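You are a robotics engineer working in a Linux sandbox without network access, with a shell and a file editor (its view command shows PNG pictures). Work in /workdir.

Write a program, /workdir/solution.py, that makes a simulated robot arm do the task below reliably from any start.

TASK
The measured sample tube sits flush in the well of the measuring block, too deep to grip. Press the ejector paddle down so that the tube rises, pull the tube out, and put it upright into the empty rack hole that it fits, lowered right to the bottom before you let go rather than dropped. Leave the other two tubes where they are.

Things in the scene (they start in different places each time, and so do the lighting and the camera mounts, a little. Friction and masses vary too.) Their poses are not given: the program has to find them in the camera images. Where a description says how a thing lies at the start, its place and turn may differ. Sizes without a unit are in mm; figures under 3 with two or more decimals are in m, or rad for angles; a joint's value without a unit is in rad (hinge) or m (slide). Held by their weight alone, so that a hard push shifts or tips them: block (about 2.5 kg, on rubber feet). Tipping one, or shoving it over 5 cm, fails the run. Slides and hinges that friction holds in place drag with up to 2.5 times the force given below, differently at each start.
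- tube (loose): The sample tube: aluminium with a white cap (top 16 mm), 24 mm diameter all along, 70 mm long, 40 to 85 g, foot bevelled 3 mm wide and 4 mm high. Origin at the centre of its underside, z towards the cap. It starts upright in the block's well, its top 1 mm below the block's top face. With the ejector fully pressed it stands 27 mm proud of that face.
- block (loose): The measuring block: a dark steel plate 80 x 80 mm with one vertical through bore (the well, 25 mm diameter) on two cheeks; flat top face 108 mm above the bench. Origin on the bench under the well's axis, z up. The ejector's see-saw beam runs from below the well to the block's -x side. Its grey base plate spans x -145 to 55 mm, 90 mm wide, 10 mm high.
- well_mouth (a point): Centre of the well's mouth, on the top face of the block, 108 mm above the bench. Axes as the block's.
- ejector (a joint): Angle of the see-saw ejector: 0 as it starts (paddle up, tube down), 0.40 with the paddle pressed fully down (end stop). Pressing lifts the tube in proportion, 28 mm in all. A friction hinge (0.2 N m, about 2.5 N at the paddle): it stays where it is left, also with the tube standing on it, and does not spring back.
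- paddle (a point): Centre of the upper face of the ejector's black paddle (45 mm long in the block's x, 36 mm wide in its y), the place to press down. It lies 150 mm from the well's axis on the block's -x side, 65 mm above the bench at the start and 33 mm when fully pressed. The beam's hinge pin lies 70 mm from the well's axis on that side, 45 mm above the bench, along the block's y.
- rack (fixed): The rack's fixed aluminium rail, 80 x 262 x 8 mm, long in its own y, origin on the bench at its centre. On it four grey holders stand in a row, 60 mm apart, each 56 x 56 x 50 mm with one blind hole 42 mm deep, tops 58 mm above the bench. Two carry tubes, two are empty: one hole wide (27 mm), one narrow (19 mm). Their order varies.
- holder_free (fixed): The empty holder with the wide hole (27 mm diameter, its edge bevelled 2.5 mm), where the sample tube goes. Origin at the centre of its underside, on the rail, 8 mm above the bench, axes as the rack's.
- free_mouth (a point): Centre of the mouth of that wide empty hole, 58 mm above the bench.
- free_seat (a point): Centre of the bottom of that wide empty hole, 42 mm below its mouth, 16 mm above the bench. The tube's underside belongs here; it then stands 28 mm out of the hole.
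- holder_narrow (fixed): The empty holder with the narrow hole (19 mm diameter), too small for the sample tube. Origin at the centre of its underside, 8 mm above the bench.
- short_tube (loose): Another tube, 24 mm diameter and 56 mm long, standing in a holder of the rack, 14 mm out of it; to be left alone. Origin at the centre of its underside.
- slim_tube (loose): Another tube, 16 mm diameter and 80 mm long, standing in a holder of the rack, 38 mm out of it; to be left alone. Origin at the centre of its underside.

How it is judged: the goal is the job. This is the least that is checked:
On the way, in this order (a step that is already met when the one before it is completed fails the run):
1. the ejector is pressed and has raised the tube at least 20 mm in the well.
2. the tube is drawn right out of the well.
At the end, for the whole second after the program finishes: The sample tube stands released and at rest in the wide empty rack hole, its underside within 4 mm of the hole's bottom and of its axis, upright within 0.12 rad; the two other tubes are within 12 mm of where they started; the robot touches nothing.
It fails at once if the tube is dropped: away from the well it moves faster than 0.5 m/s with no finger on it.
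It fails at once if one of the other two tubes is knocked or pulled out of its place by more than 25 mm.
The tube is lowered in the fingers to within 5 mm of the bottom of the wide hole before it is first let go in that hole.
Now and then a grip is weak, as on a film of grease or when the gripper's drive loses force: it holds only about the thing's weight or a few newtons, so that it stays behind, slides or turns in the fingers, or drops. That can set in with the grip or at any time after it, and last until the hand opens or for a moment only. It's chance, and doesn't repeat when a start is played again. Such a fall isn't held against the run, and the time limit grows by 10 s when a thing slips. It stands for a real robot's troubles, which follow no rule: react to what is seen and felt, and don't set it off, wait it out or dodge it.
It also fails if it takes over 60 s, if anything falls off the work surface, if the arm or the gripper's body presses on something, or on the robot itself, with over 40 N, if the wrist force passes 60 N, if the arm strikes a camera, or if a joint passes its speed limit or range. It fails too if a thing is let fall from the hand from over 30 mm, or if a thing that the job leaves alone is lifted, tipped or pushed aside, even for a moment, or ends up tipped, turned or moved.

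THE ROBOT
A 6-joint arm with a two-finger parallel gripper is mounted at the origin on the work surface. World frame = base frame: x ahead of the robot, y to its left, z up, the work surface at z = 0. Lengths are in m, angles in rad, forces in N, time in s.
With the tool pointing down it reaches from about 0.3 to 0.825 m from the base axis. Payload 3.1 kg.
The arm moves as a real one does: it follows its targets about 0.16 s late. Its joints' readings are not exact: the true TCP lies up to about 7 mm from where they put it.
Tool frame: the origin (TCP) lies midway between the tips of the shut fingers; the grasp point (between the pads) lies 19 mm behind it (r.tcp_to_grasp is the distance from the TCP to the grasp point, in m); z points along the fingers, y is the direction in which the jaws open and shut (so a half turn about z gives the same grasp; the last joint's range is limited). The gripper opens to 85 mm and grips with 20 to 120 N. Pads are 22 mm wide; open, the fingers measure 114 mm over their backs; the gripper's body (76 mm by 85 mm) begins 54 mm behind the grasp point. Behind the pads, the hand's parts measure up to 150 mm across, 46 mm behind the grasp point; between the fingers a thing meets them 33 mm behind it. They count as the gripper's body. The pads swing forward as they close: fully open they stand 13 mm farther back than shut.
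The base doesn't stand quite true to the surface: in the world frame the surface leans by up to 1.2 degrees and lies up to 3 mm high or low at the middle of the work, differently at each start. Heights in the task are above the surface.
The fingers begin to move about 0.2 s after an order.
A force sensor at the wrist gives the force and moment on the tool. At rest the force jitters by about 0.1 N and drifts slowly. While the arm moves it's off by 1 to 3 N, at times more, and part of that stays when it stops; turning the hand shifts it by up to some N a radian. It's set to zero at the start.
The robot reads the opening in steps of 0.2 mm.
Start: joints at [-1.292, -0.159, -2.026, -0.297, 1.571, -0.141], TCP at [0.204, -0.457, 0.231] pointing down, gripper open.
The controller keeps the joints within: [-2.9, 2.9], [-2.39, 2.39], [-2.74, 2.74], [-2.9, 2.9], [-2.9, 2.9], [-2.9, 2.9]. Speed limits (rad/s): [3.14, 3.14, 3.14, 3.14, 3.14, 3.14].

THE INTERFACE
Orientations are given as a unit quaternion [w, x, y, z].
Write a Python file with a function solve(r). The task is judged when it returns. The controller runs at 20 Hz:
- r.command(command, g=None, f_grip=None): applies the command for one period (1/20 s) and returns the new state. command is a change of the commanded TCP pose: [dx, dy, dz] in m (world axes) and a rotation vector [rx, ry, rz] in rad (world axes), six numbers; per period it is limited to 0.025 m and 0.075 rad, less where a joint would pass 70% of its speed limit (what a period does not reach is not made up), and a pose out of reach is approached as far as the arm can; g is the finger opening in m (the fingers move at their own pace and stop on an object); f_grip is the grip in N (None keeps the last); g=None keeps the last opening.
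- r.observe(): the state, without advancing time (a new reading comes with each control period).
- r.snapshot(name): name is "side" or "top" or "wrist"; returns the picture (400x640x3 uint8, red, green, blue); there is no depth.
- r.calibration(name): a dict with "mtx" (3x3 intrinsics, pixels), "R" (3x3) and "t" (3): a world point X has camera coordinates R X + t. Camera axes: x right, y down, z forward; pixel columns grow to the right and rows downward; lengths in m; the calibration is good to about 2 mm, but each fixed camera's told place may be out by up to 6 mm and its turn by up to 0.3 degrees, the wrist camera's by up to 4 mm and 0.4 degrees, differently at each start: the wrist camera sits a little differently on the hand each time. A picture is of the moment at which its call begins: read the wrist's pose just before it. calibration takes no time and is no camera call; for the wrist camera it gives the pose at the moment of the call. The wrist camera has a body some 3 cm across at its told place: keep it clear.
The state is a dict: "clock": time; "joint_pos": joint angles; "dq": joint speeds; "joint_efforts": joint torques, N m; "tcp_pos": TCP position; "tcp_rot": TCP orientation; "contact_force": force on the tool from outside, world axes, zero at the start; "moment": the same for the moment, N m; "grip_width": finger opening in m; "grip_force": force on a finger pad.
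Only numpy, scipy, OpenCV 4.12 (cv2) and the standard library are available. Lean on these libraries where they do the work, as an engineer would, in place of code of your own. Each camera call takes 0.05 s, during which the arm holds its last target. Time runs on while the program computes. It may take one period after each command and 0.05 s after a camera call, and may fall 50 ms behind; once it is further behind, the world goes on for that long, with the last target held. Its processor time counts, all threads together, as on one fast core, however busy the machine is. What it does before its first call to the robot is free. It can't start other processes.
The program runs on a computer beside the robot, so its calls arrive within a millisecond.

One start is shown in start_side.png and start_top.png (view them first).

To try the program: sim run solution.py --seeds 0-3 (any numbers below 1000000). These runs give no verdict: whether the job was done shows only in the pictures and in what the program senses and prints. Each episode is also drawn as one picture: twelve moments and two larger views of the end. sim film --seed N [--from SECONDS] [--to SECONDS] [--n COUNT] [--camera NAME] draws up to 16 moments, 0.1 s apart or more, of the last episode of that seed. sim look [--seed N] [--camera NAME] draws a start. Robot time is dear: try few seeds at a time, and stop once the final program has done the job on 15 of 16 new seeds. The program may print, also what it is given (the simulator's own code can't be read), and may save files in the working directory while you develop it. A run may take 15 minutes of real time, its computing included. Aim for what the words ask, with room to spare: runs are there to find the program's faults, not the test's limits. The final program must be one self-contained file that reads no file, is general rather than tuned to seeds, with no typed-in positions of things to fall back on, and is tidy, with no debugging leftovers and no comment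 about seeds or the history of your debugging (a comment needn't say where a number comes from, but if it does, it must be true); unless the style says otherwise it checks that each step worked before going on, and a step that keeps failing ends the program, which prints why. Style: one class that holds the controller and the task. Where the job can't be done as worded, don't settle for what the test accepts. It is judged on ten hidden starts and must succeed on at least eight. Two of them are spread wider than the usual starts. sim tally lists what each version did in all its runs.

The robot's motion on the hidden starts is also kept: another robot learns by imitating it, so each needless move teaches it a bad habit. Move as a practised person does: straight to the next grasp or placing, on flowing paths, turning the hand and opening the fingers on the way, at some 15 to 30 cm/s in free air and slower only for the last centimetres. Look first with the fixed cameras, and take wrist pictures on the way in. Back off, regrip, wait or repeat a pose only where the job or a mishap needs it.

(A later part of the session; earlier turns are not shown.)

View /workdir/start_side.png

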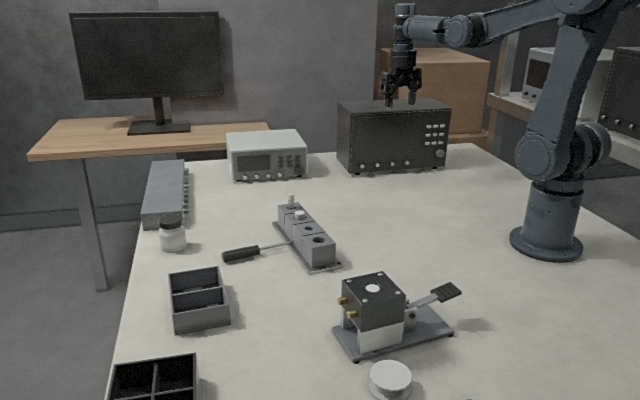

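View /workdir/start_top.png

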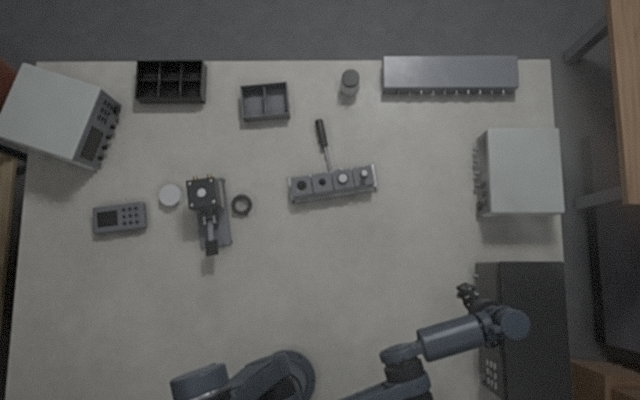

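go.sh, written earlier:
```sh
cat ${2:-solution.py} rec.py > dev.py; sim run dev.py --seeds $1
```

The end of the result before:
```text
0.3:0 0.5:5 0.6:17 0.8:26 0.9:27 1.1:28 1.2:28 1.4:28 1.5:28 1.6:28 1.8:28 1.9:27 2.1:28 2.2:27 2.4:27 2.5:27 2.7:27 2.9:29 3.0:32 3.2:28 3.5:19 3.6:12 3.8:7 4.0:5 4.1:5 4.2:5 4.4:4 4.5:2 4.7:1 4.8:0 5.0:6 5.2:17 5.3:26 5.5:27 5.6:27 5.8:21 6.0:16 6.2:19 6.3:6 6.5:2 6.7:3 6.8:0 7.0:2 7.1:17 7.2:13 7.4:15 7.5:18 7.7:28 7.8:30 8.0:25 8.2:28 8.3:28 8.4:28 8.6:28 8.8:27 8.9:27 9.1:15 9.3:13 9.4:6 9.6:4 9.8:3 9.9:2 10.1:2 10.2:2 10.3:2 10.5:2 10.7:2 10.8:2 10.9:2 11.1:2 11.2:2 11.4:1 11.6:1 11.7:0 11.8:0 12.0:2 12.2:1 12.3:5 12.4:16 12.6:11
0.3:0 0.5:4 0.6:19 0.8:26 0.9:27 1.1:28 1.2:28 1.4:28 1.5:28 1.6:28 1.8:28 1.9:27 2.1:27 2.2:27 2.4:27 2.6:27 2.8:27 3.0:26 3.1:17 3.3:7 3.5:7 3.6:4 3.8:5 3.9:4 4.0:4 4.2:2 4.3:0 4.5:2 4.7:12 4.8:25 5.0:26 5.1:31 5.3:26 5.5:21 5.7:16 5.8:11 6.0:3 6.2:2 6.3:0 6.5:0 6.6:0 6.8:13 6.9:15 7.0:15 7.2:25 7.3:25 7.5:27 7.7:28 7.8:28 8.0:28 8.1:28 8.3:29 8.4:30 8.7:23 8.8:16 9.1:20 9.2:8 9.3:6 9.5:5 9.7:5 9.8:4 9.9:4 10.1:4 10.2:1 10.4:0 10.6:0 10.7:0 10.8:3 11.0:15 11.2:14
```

```bash
cd /workdir && md5sum solution.py && sim run solution.py --seeds 200-207
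```

```text
7fa3965223b4d694c926a357659e1a42  solution.py
seed 200: ran (12.56 s, 0.11 s of it while the program computed)
  peaks (forces smoothed over 0.04 s; joint_speed as a share of its limit): {'wrist_N': 19.92, 'joint_speed': 0.29}
  printed:
    done: the tube is seen 28 mm out of the wide hole
seed 201: ran (13.37 s, 0.12 s of it while the program computed)
  peaks (forces smoothed over 0.04 s; joint_speed as a share of its limit): {'wrist_N': 24.09, 'joint_speed': 0.32}
  printed:
    done: the tube is seen 27 mm out of the wide hole
seed 202: ran (11.89 s, 0.09 s of it while the program computed)
  peaks (forces smoothed over 0.04 s; joint_speed as a share of its limit): {'wrist_N': 15.99, 'joint_speed': 0.32}
  printed:
    done: the tube is seen 26 mm out of the wide hole
seed 203: ran (12.99 s, 0.09 s of it while the program computed)
  peaks (forces smoothed over 0.04 s; joint_speed as a share of its limit): {'wrist_N': 21.3, 'joint_speed': 0.35}
  printed:
    done: the tube is seen 29 mm out of the wide hole
seed 204: ran (23.42 s, 0.12 s of it while the program computed)
  peaks (forces smoothed over 0.04 s; joint_speed as a share of its limit): {'wrist_N': 20.26, 'joint_speed': 0.34}
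  printed:
    done: the tube is seen 28 mm out of the wide hole
seed 205: ran (13.15 s, 0.1 s of it while the program computed)
  peaks (forces smoothed over 0.04 s; joint_speed as a share of its limit): {'wrist_N': 18.4, 'joint_speed': 0.31}
  printed:
    done: the tube is seen 26 mm out of the wide hole
seed 206: ran (13.1 s, 0.1 s of it while the program computed)
  peaks (forces smoothed over 0.04 s; joint_speed as a share of its limit): {'wrist_N': 14.37, 'joint_speed': 0.33}
  printed:
    done: the tube is seen 29 mm out of the wide hole
seed 207: ran (23.45 s, 0.1 s of it while the program computed)
  peaks (forces smoothed over 0.04 s; joint_speed as a share of its limit): {'wrist_N': 20.06, 'joint_speed': 0.28}
  printed:
    done: the tube is seen 27 mm out of the wide hole
seed 200 drawn, picture: /workdir/pics/film_36_200.png
seed 201 drawn, picture: /workdir/pics/film_36_201.png
seed 202 drawn, picture: /workdir/pics/film_36_202.png
seed 203 drawn, picture: /workdir/pics/film_36_203.png
seed 204 drawn, picture: /workdir/pics/film_36_204.png
seed 205 drawn, picture: /workdir/pics/film_36_205.png
seed 206 drawn, picture: /workdir/pics/film_36_206.png
seed 207 drawn, picture: /workdir/pics/film_36_207.png
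8 run
```

View /workdir/pics/film_36_204.png

View /workdir/pics/film_36_207.png

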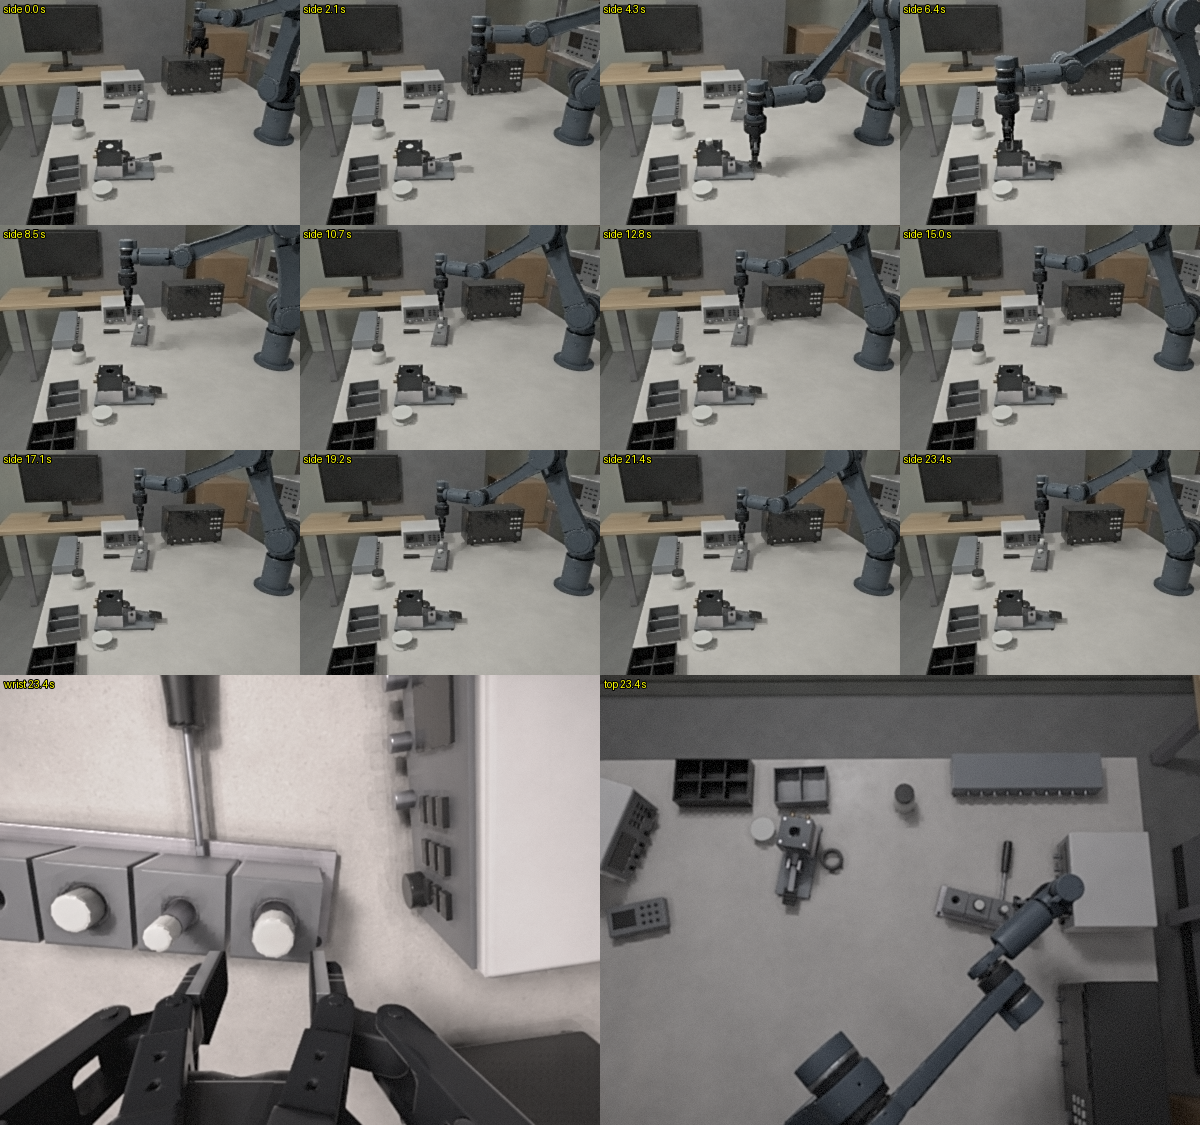

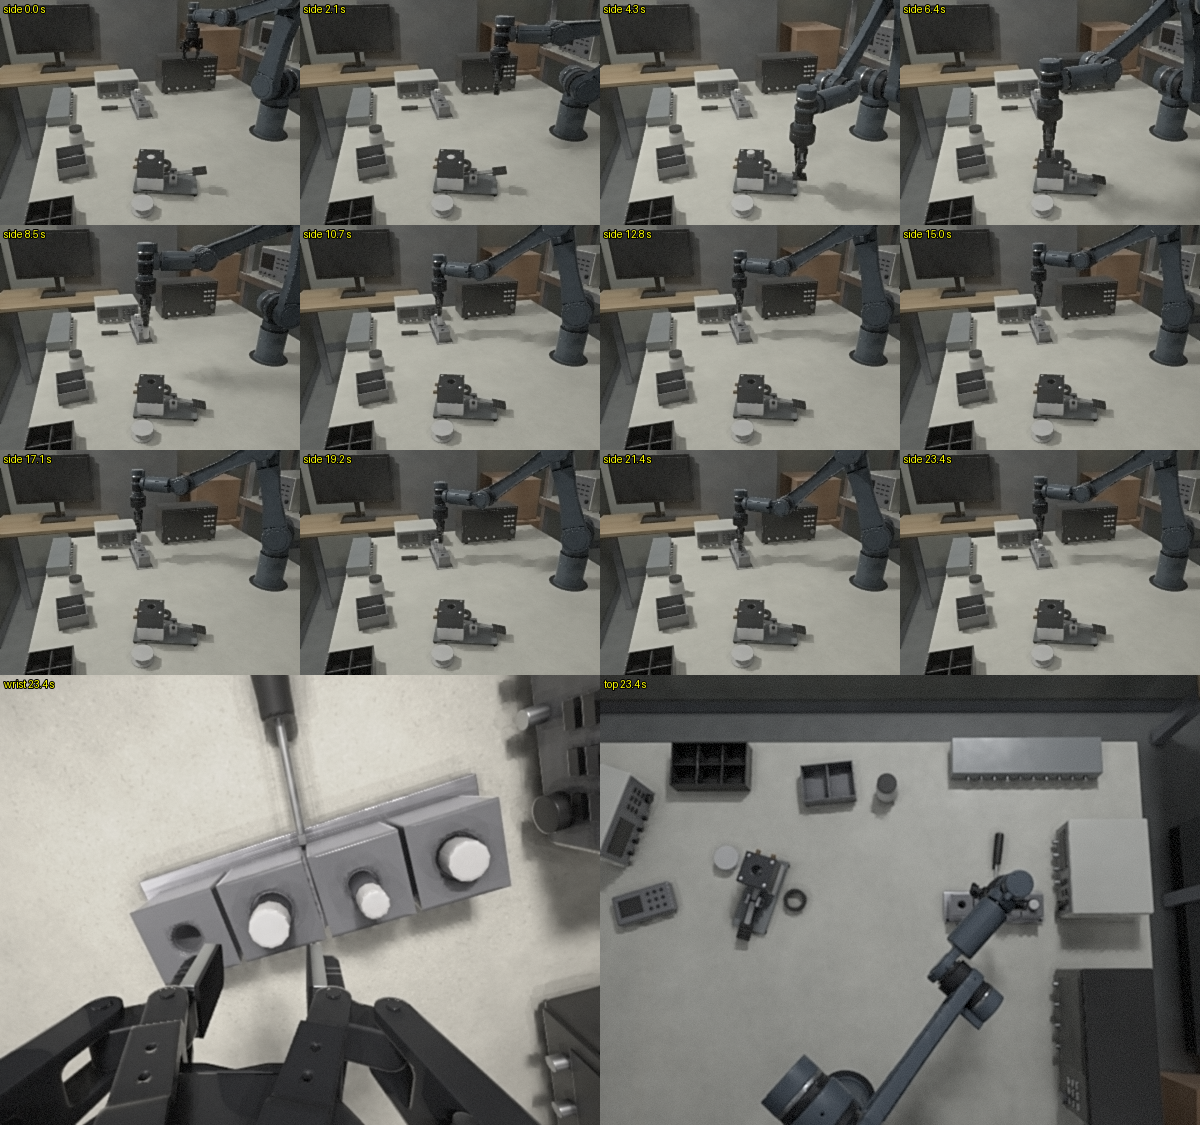

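```bash
cd /workdir && cat >> rec.py <<'E'
_w('locate',lambda s,a,o:(a[0],_m(o[:3]),round(float(o[3]),3)) if a[0]=='rack' else None)
_sh,_th=slid_hold,turned_hold
def slid_hold(g,c,h):
    o=_sh(g,c,h)
    if o is not h:print('  SLID',_m(o.foot-h.foot))
    return o
def turned_hold(g,c,h):
    o=_th(g,c,h)
    if o is not h:print('  TURNED',o.lean-h.lean)
    return o
E
sh go.sh 204,207 | uniq -f1; cat v.py w.py
```

```text
seed 204: ran (15.23 s, 0.13 s of it while the program computed)
  peaks (forces smoothed over 0.04 s; joint_speed as a share of its limit): {'wrist_N': 17.6, 'joint_speed': 0.34}
  printed:
    0.05 survey ([-2.7, -1.6, 2.3], [0.71, 0.12, 0.0, -0.15], [0.52, -0.37, 0.0, 2.88], 0.76)
    4.48 push_down (True, [0.9, -3.7, -0.3])
    6.63 close_on_tube ([-3.6, -2.1, 50.0], np.float64(0.026500000000000003), {'paddle': 3, 'plate': 3})
      SLID [-0.0, 0.0, 4.0]
    9.23 locate ('rack', [521.0, -368.3, 7.6], 2.906)
    9.48 locate ('rack', [520.3, -368.5, 7.2], 2.901)
    9.73 locate ('rack', [519.3, -368.4, 7.2], 2.904)
    12.98 push_down (True, [-2.9, 1.0, -10.3])
    12.98 seat_tube ([-3.0, 0.9, -10.3], [-3.6, 0.0, 54.0], -0.0, {'paddle': 3, 'plate': 3, 'rack': 3})
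    13.88 locate ('rack', [519.2, -368.4, 6.9], 2.903)
    13.88 release OK
    done: the tube is seen 28 mm out of the wide hole
    TAG 784393 T 13.8833
seed 207: ran (23.45 s, 0.1 s of it while the program computed)
  peaks (forces smoothed over 0.04 s; joint_speed as a share of its limit): {'wrist_N': 20.06, 'joint_speed': 0.28}
  printed:
    0.05 survey ([1.3, -2.9, 1.2], [0.57, 0.21, 0.0, -0.31], [0.49, -0.39, 0.0, -0.0], 0.74)
    4.75 push_down (True, [2.1, -0.5, 0.2])
    6.90 close_on_tube ([-2.1, 1.1, 50.4], np.float64(0.023999999999999997), {'paddle': 3, 'plate': 3})
      SLID [0.0, 0.0, 7.0]
    9.25 locate ('rack', [497.3, -387.2, 11.3], -0.006)
    9.50 locate ('rack', [496.6, -387.6, 11.6], -0.004)
    9.75 locate ('rack', [496.3, -388.0, 11.1], -0.003)
    11.05 push_down (True, [3.8, -1.3, 30.8])
    12.05 locate ('rack', [496.2, -388.2, 10.6], -0.004)
    12.30 locate ('rack', [496.0, -388.2, 10.6], -0.003)
    13.80 push_down (True, [0.6, 0.0, 25.6])
    14.75 locate ('rack', [496.1, -388.2, 10.5], -0.003)
    16.45 push_down (True, [3.2, -2.0, 31.5])
    17.45 locate ('rack', [496.2, -388.2, 10.3], -0.003)
    17.70 locate ('rack', [496.1, -388.2, 10.4], -0.003)
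    21.20 push_down (True, [0.9, 0.0, -10.4])
    21.20 seat_tube ([-2.8, 1.2, -10.4], [-2.1, 0.0, 57.4], 0.0, {'paddle': 3, 'plate': 3, 'rack': 9})
    22.10 locate ('rack', [495.7, -388.2, 10.5], -0.004)
    22.10 release OK
    done: the tube is seen 27 mm out of the wide hole
    TAG 896124 T 22.1
seed 204 drawn, picture: /workdir/pics/film_38_204.png
seed 207 drawn, picture: /workdir/pics/film_38_207.png
2 run
import pickle,cv2,numpy as np,sys
from scipy.spatial.transform import Rotation as Ro
np.set_printoptions(suppress=True,linewidth=200,precision=1)
d=pickle.load(open(f'data/r{sys.argv[1]}.pkl','rb'));t0,t1=map(float,sys.argv[2:4]);ev=int(sys.argv[4]) if len(sys.argv)>4 else 1
c=np.zeros(3)
for i,(s,cm,g) in enumerate(d['L']):
    c+=cm[:3]
    if t0<=s['clock']<=t1 and i%ev==0:print(round(s['clock'],2),s['tcp_pos']*1e3,cm[:3]*1e3,(s['tcp_pos']-c)*1e3,s['contact_force'],round(s['grip_width']*1e3,1),round(s['grip_force'],1))
I=[]
for n,s,k,im in d['S']:
    if t0<=s['clock']<=t1:
        o=im[...,::-1].copy();cv2.putText(o,f"{s['clock']:.2f} {s['tcp_pos']*1e3}",(5,20),0,.6,(0,0,255),2);I.append(o)
I=I[:15]
while len(I)%3:I.append(I[0]*0)
if I:cv2.imwrite('m.png',np.vstack([np.hstack(I[i:i+3]) for i in range(0,len(I),3)]))
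from u import *
import sys
d=load('r'+sys.argv[1]);ts=list(map(float,sys.argv[2:]));I=[]
print([(n[0],round(s['clock'],1)) for n,s,k,im in d['S']])
for t in ts:
    n,s,k,im=min(d['S'],key=lambda x:abs(x[1]['clock']-t));o=im[...,::-1].copy();cv2.putText(o,f"{s['clock']:.2f} {s['tcp_pos']*1e3}",(5,20),0,.6,(0,0,255),2);I.append(o)
sheet(I,3)
```

```bash
cd /workdir && python3 v.py 896124 4.6 7.6; python3 v.py 784393 5.6 7.2 2;  python3 w.py 896124 5.4 5.7 6.0 9.0 9.6 22
```

View /workdir/m.png

```text
4.6 [436.2 258.6  43.5] [ 0.   0.  -0.6] [ 203.3 -454.   234.5] [-3.1  1.6  5.3] -0.0 3.0
4.65 [436.3 258.6  42.9] [ 0.   0.  -0.6] [ 203.3 -454.   234.4] [-3.3  1.7  5.1] -0.0 3.0
4.7 [436.5 258.7  42.6] [ 0.   0.  -0.6] [ 203.5 -453.8  234.7] [-7.2 -0.5 11.1] -0.0 6.0
4.75 [436.6 258.8  42.4] [0.  0.  3.5] [ 203.6 -453.8  231. ] [-11.5  -1.6  16.4] 0.0 9.1
4.8 [436.6 258.8  42.4] [-0.3  0.2  3.1] [ 204.  -454.   227.8] [-11.9  -1.8  16.3] 0.0 8.9
4.85 [436.5 258.7  42.4] [-0.3  0.1  5.1] [ 204.1 -454.2  222.8] [-9.2 -0.5 12.4] 0.0 7.2
4.9 [435.9 258.1  43.1] [-0.2  0.1  7.4] [ 203.7 -454.9  216. ] [0.3 1.3 0.3] -0.0 0.2
4.95 [434.  256.9  44.1] [0.  0.2 9.7] [ 201.8 -456.3  207.3] [-1.1 -0.4 -2.6] 0.0 0.0
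5.0 [432.7 256.2  48.2] [ 0.8  0.4 11.7] [ 199.7 -457.4  199.7] [-0.8 -0.1 -1. ] 0.0 0.0
5.05 [431.5 255.8  54.1] [ 1.9  0.1 13.5] [ 196.5 -457.9  192.2] [-0.9  1.4 -1.5] 0.0 0.0
5.1 [431.8 255.9  63. ] [ 3.4 -0.3 13.8] [ 193.5 -457.5  187.3] [-0.5  2.2 -1. ] 0.0 0.0
5.15 [433.4 256.4  74.3] [ 4.7 -1.  13.3] [ 190.4 -456.   185.2] [ 1.5  1.4 -0.3] 0.0 0.0
5.2 [436.3 256.4  86.8] [ 5.9 -1.8 12.5] [ 187.4 -454.2  185.2] [-0.1  0.4 -1.8] 0.0 0.0
5.25 [440.2 256.1  99.7] [ 7.2 -2.4 11.6] [ 184.  -452.1  186.5] [ 0.3  0.8 -1.5] 6.0 0.0
5.3 [445.2 255.1 112.4] [ 8.3 -2.8 10.8] [ 180.8 -450.2  188.4] [-3.3  2.6  0.2] 13.3 0.0
5.35 [451.3 253.5 124.5] [ 9.2 -3.2 10. ] [ 177.6 -448.7  190.6] [-0.6  2.7  0.3] 20.8 0.0
5.4 [458.4 251.3 136. ] [10.2 -3.4  8.6] [ 174.6 -447.4  193.4] [-0.6  1.2  0.6] 28.3 0.0
5.45 [466.6 248.7 146.7] [10.4 -3.4  6.3] [ 172.3 -446.6  197.8] [-0.5  0.7 -0.6] 35.8 0.0
5.5 [475.6 245.6 156.7] [11.  -3.5  4.3] [ 170.4 -446.2  203.5] [-2.7 -0.7  0.6] 42.9 0.0
5.55 [486.  242.7 167.1] [12.3 -3.9  2.6] [ 168.4 -445.2  211.3] [-2.1 -1.   2.8] 44.0 0.0
5.6 [496.8 239.4 174.6] [19.3 -6.1  0.9] [ 159.9 -442.3  217.8] [-2.1 -0.1  2.8] 44.0 0.0
5.7 [521.  231.1 182.2] [15.3 -5.1 -2.4] [ 168.8 -445.6  227.7] [0.2 1.7 1.2] 44.0 0.0
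5.75 [531.9 225.9 183.5] [ 7.6 -2.6 -3.2] [ 172.1 -448.1  232.4] [ 1.1 -0.2  0.1] 44.0 0.0
5.8 [542.7 221.6 183.3] [ 6.  -2.  -4.5] [ 176.9 -450.4  236.6] [ 1.4  0.  -0.1] 44.0 0.0
5.85 [552.1 217.5 181.3] [  6.5  -2.  -10. ] [ 179.9 -452.5  244.7] [ 1.5  1.2 -0.2] 44.0 0.0
5.95 [566. 209. 171.] [  3.8  -1.1 -15.1] [ 189.9 -459.8  249.4] [ 0.9  1.2 -3.1] 44.0 0.0
6.0 [570.4 207.9 165.7] [ 0.9  0.1 -9.9] [ 193.4 -461.   253.9] [ 1.  -0.1 -0.7] 44.0 0.0
6.05 [574.6 207.2 158.8] [ 0.3  0.5 -8. ] [ 197.3 -462.2  255.1] [-0.7 -0.1  0.3] 44.0 0.0
6.1 [578.1 206.6 150.7] [ 0.   0.6 -8.1] [ 200.7 -463.4  255.1] [-1.4 -0.7 -1.7] 44.0 0.0
6.2 [581.7 207.  136.5] [-0.8  1.  -4.5] [ 205.1 -464.   245.3] [-0.5  0.2 -0.8] 44.0 0.0
6.25 [581.6 207.2 130.6] [-1.3  1.  -1.7] [ 206.4 -464.8  241.1] [-1.1  0.1 -0.3] 44.0 0.0
6.3 [581.9 207.8 127. ] [-0.7  0.6 -0.1] [ 207.4 -464.8  237.7] [-0.4  0.2 -0.1] 44.0 0.0
6.35 [581.6 208.2 124.2] [-0.7  0.4 -0.1] [ 207.8 -464.8  235. ] [ 0.4 -1.2 -0. ] 44.0 0.0
6.4 [580.8 209.5 122.5] [-0.6  0.3 -0.2] [ 207.5 -463.7  233.4] [ 0.5  0.3 -0.8] 44.0 0.0
6.45 [580.  211.  121.7] [-0.4  0.  -0.2] [ 207.1 -462.2  232.9] [-0.1  0.4 -0.8] 44.0 0.0
6.5 [579.3 212.4 121.4] [-0.1 -0.3 -0.2] [ 206.4 -460.6  232.8] [-0.4  0.6 -0.6] 44.0 0.0
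6.55 [578.4 213.6 120.8] [ 0.  -0.5 -0.2] [ 205.6 -459.   232.4] [ 0.3  1.1 -0.8] 44.0 0.0
6.6 [577.7 214.6 120.3] [ 0.2 -0.6  0. ] [ 204.6 -457.4  231.9] [ 0.6  0.8 -0.1] 44.0 0.0
6.65 [577.1 215.5 120.1] [ 0.3 -0.6  0.1] [ 203.8 -455.9  231.5] [ 0.4  0.9 -0.4] 44.0 0.0
6.7 [576.7 216.4 119.9] [ 0.3 -0.6  0.1] [ 203.1 -454.4  231.2] [-0.1  0.4 -0.2] 44.0 0.0
6.75 [576.4 217.1 119.9] [0. 0. 0.] [ 202.8 -453.7  231.2] [-0.6 -0.  -0.7] 38.0 0.0
6.8 [576.2 217.4 119.9] [0. 0. 0.] [ 202.7 -453.3  231.3] [-1.1  0.2  0.6] 30.7 0.6
6.85 [576.9 215.3 120.2] [0. 0. 0.] [ 203.3 -455.5  231.6] [-8.  -8.5  7. ] 23.4 8.0
6.9 [577.5 214.2 119.9] [-0.3 -0.4  0. ] [ 204.3 -456.1  231.2] [-6.9 -2.3  6.3] 21.7 49.7
6.95 [577.2 214.8 120.1] [ 0.  -0.1  1.1] [ 203.9 -455.4  230.3] [-3.7 -4.2  3.2] 21.7 49.3
7.0 [577.1 214.9 120. ] [ 0.1 -0.2  3. ] [ 203.8 -455.2  227.2] [-4.7 -2.6  3.2] 21.7 49.3
7.05 [577.4 214.4 120. ] [ 0.  -0.2  5. ] [ 204.  -455.4  222.1] [-4.9 -0.8  3.1] 21.7 49.3
7.1 [576.9 214.4 120.1] [-0.1 -0.1  7.1] [ 203.5 -455.3  215.2] [1.9 1.4 1.6] 21.7 49.1
7.15 [575.2 214.4 120.9] [ 0.  -0.1  9.2] [ 201.8 -455.2  206.8] [ 9.3  2.6 -4.8] 21.7 49.0
7.2 [574.5 214.1 124.8] [ 0.4 -0.1 11.2] [ 200.7 -455.5  199.6] [ 6.3  2.6 -4.1] 21.7 49.2
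7.25 [574.5 214.1 131.7] [ 0.5  0.  10.8] [ 200.2 -455.5  195.7] [ 7.   2.  -3.7] 21.7 49.2
7.3 [574.9 214.  140.5] [ 0.3 -0.   3.3] [ 200.2 -455.5  201.2] [ 5.6  1.7 -2.3] 21.7 49.3
7.35 [575.5 214.1 149.9] [ 0.1 -0.5  9.7] [ 200.8 -454.9  200.9] [2.8 1.8 0.2] 21.7 49.4
7.4 [575.7 214.1 157.6] [-0.4 -2.2  8.3] [ 201.4 -452.8  200.4] [ 3.6  0.9 -2.2] 21.7 49.5
7.45 [575.2 213.7 164.7] [-0.6 -3.6  6.5] [ 201.5 -449.6  200.9] [ 0.2  0.2 -1.6] 21.7 49.5
7.5 [574.8 213.  172.3] [-0.7 -5.   5.2] [ 201.8 -445.2  203.4] [-0.9 -0.4 -2.8] 21.7 49.5
7.55 [574.3 212.2 179.9] [-0.9 -7.   4. ] [ 202.2 -439.1  207. ] [-1.6 -0.1 -2.1] 21.7 49.5
7.6 [573.1 210.9 186.6] [-1.3 -9.4  2.9] [ 202.3 -430.9  210.7] [-0.4  0.7 -1.1] 21.7 49.5
5.73 [697.9 121.8 163.8] [ 0.8  0.  -9.6] [ 192.2 -461.4  251.8] [-0.8 -0.5  1.8] 44.0 0.0
5.83 [704.1 120.2 147.4] [ 0.2  0.4 -7.6] [ 197.9 -463.6  250.8] [ 1.   0.3 -1.1] 44.0 0.0
5.98 [709.  120.6 129.9] [-1.2  0.9 -2. ] [ 204.7 -465.2  239.7] [ 0.4 -0.5 -1.8] 44.0 0.0
6.08 [709.1 121.5 123.8] [-0.4  0.2 -0.1] [ 205.5 -464.8  233.9] [-0.8 -0.9 -0.7] 44.0 0.0
6.18 [708.4 123.7 121.8] [-0.4  0.1 -0.1] [ 205.6 -462.8  232. ] [-0.4 -0.6 -0.5] 44.0 0.0
6.28 [707.5 126.7 120.9] [-0.1 -0.5  0.1] [ 204.9 -459.1  231. ] [ 1.1 -0.1 -0.1] 44.0 0.0
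6.38 [706.3 129.6 120. ] [ 0.2 -0.8  0.3] [ 203.5 -454.6  229.6] [0.8 0.4 0.2] 44.0 0.0
6.48 [705.8 131.9 120. ] [0. 0. 0.] [ 202.7 -451.4  229.3] [-1.7  1.8  1. ] 38.0 1.4
6.58 [707.4 124.3 120.6] [-0.1 -0.2  0. ] [ 204.3 -458.8  229.9] [-0.8 -4.4  2.6] 23.2 4.8
6.68 [707.3 124.6 120.5] [-0.2  0.9  1.1] [ 204.4 -459.3  228.6] [-0.1 -2.   4.4] 21.9 50.4
6.78 [707.3 123.8 120.5] [-0.1  0.2  5.1] [ 204.6 -460.6  220.5] [ 1.4 -0.4  3.3] 21.9 50.3
6.88 [705.2 124.2 122.5] [0.2 0.1 9. ] [ 202.3 -460.6  206.5] [ 8.4 -0.7 -3.9] 21.9 49.8
6.98 [704.6 124.2 133.4] [ 0.4  0.1 10.7] [ 200.9 -460.7  195.7] [ 4.7 -2.5 -2.2] 21.9 49.9
7.08 [705.6 124.4 151.5] [-0.  -0.4  9.6] [ 201.6 -460.1  201. ] [ 2.4 -1.1 -0.8] 21.9 50.0
7.18 [705.5 124.8 166.6] [-1.3 -3.5  6.5] [ 203.6 -454.2  201.3] [-0.7  0.1 -0.1] 21.9 50.0
[('w', 0.0), ('t', 0.1), ('w', 2.8), ('w', 3.0), ('w', 3.3), ('w', 5.6), ('w', 5.8), ('w', 6.1), ('w', 9.0), ('w', 9.2), ('w', 9.5), ('w', 9.8), ('w', 12.1), ('w', 12.3), ('w', 14.8), ('w', 15.0), ('w', 17.4), ('w', 17.7), ('w', 22.1)]
```

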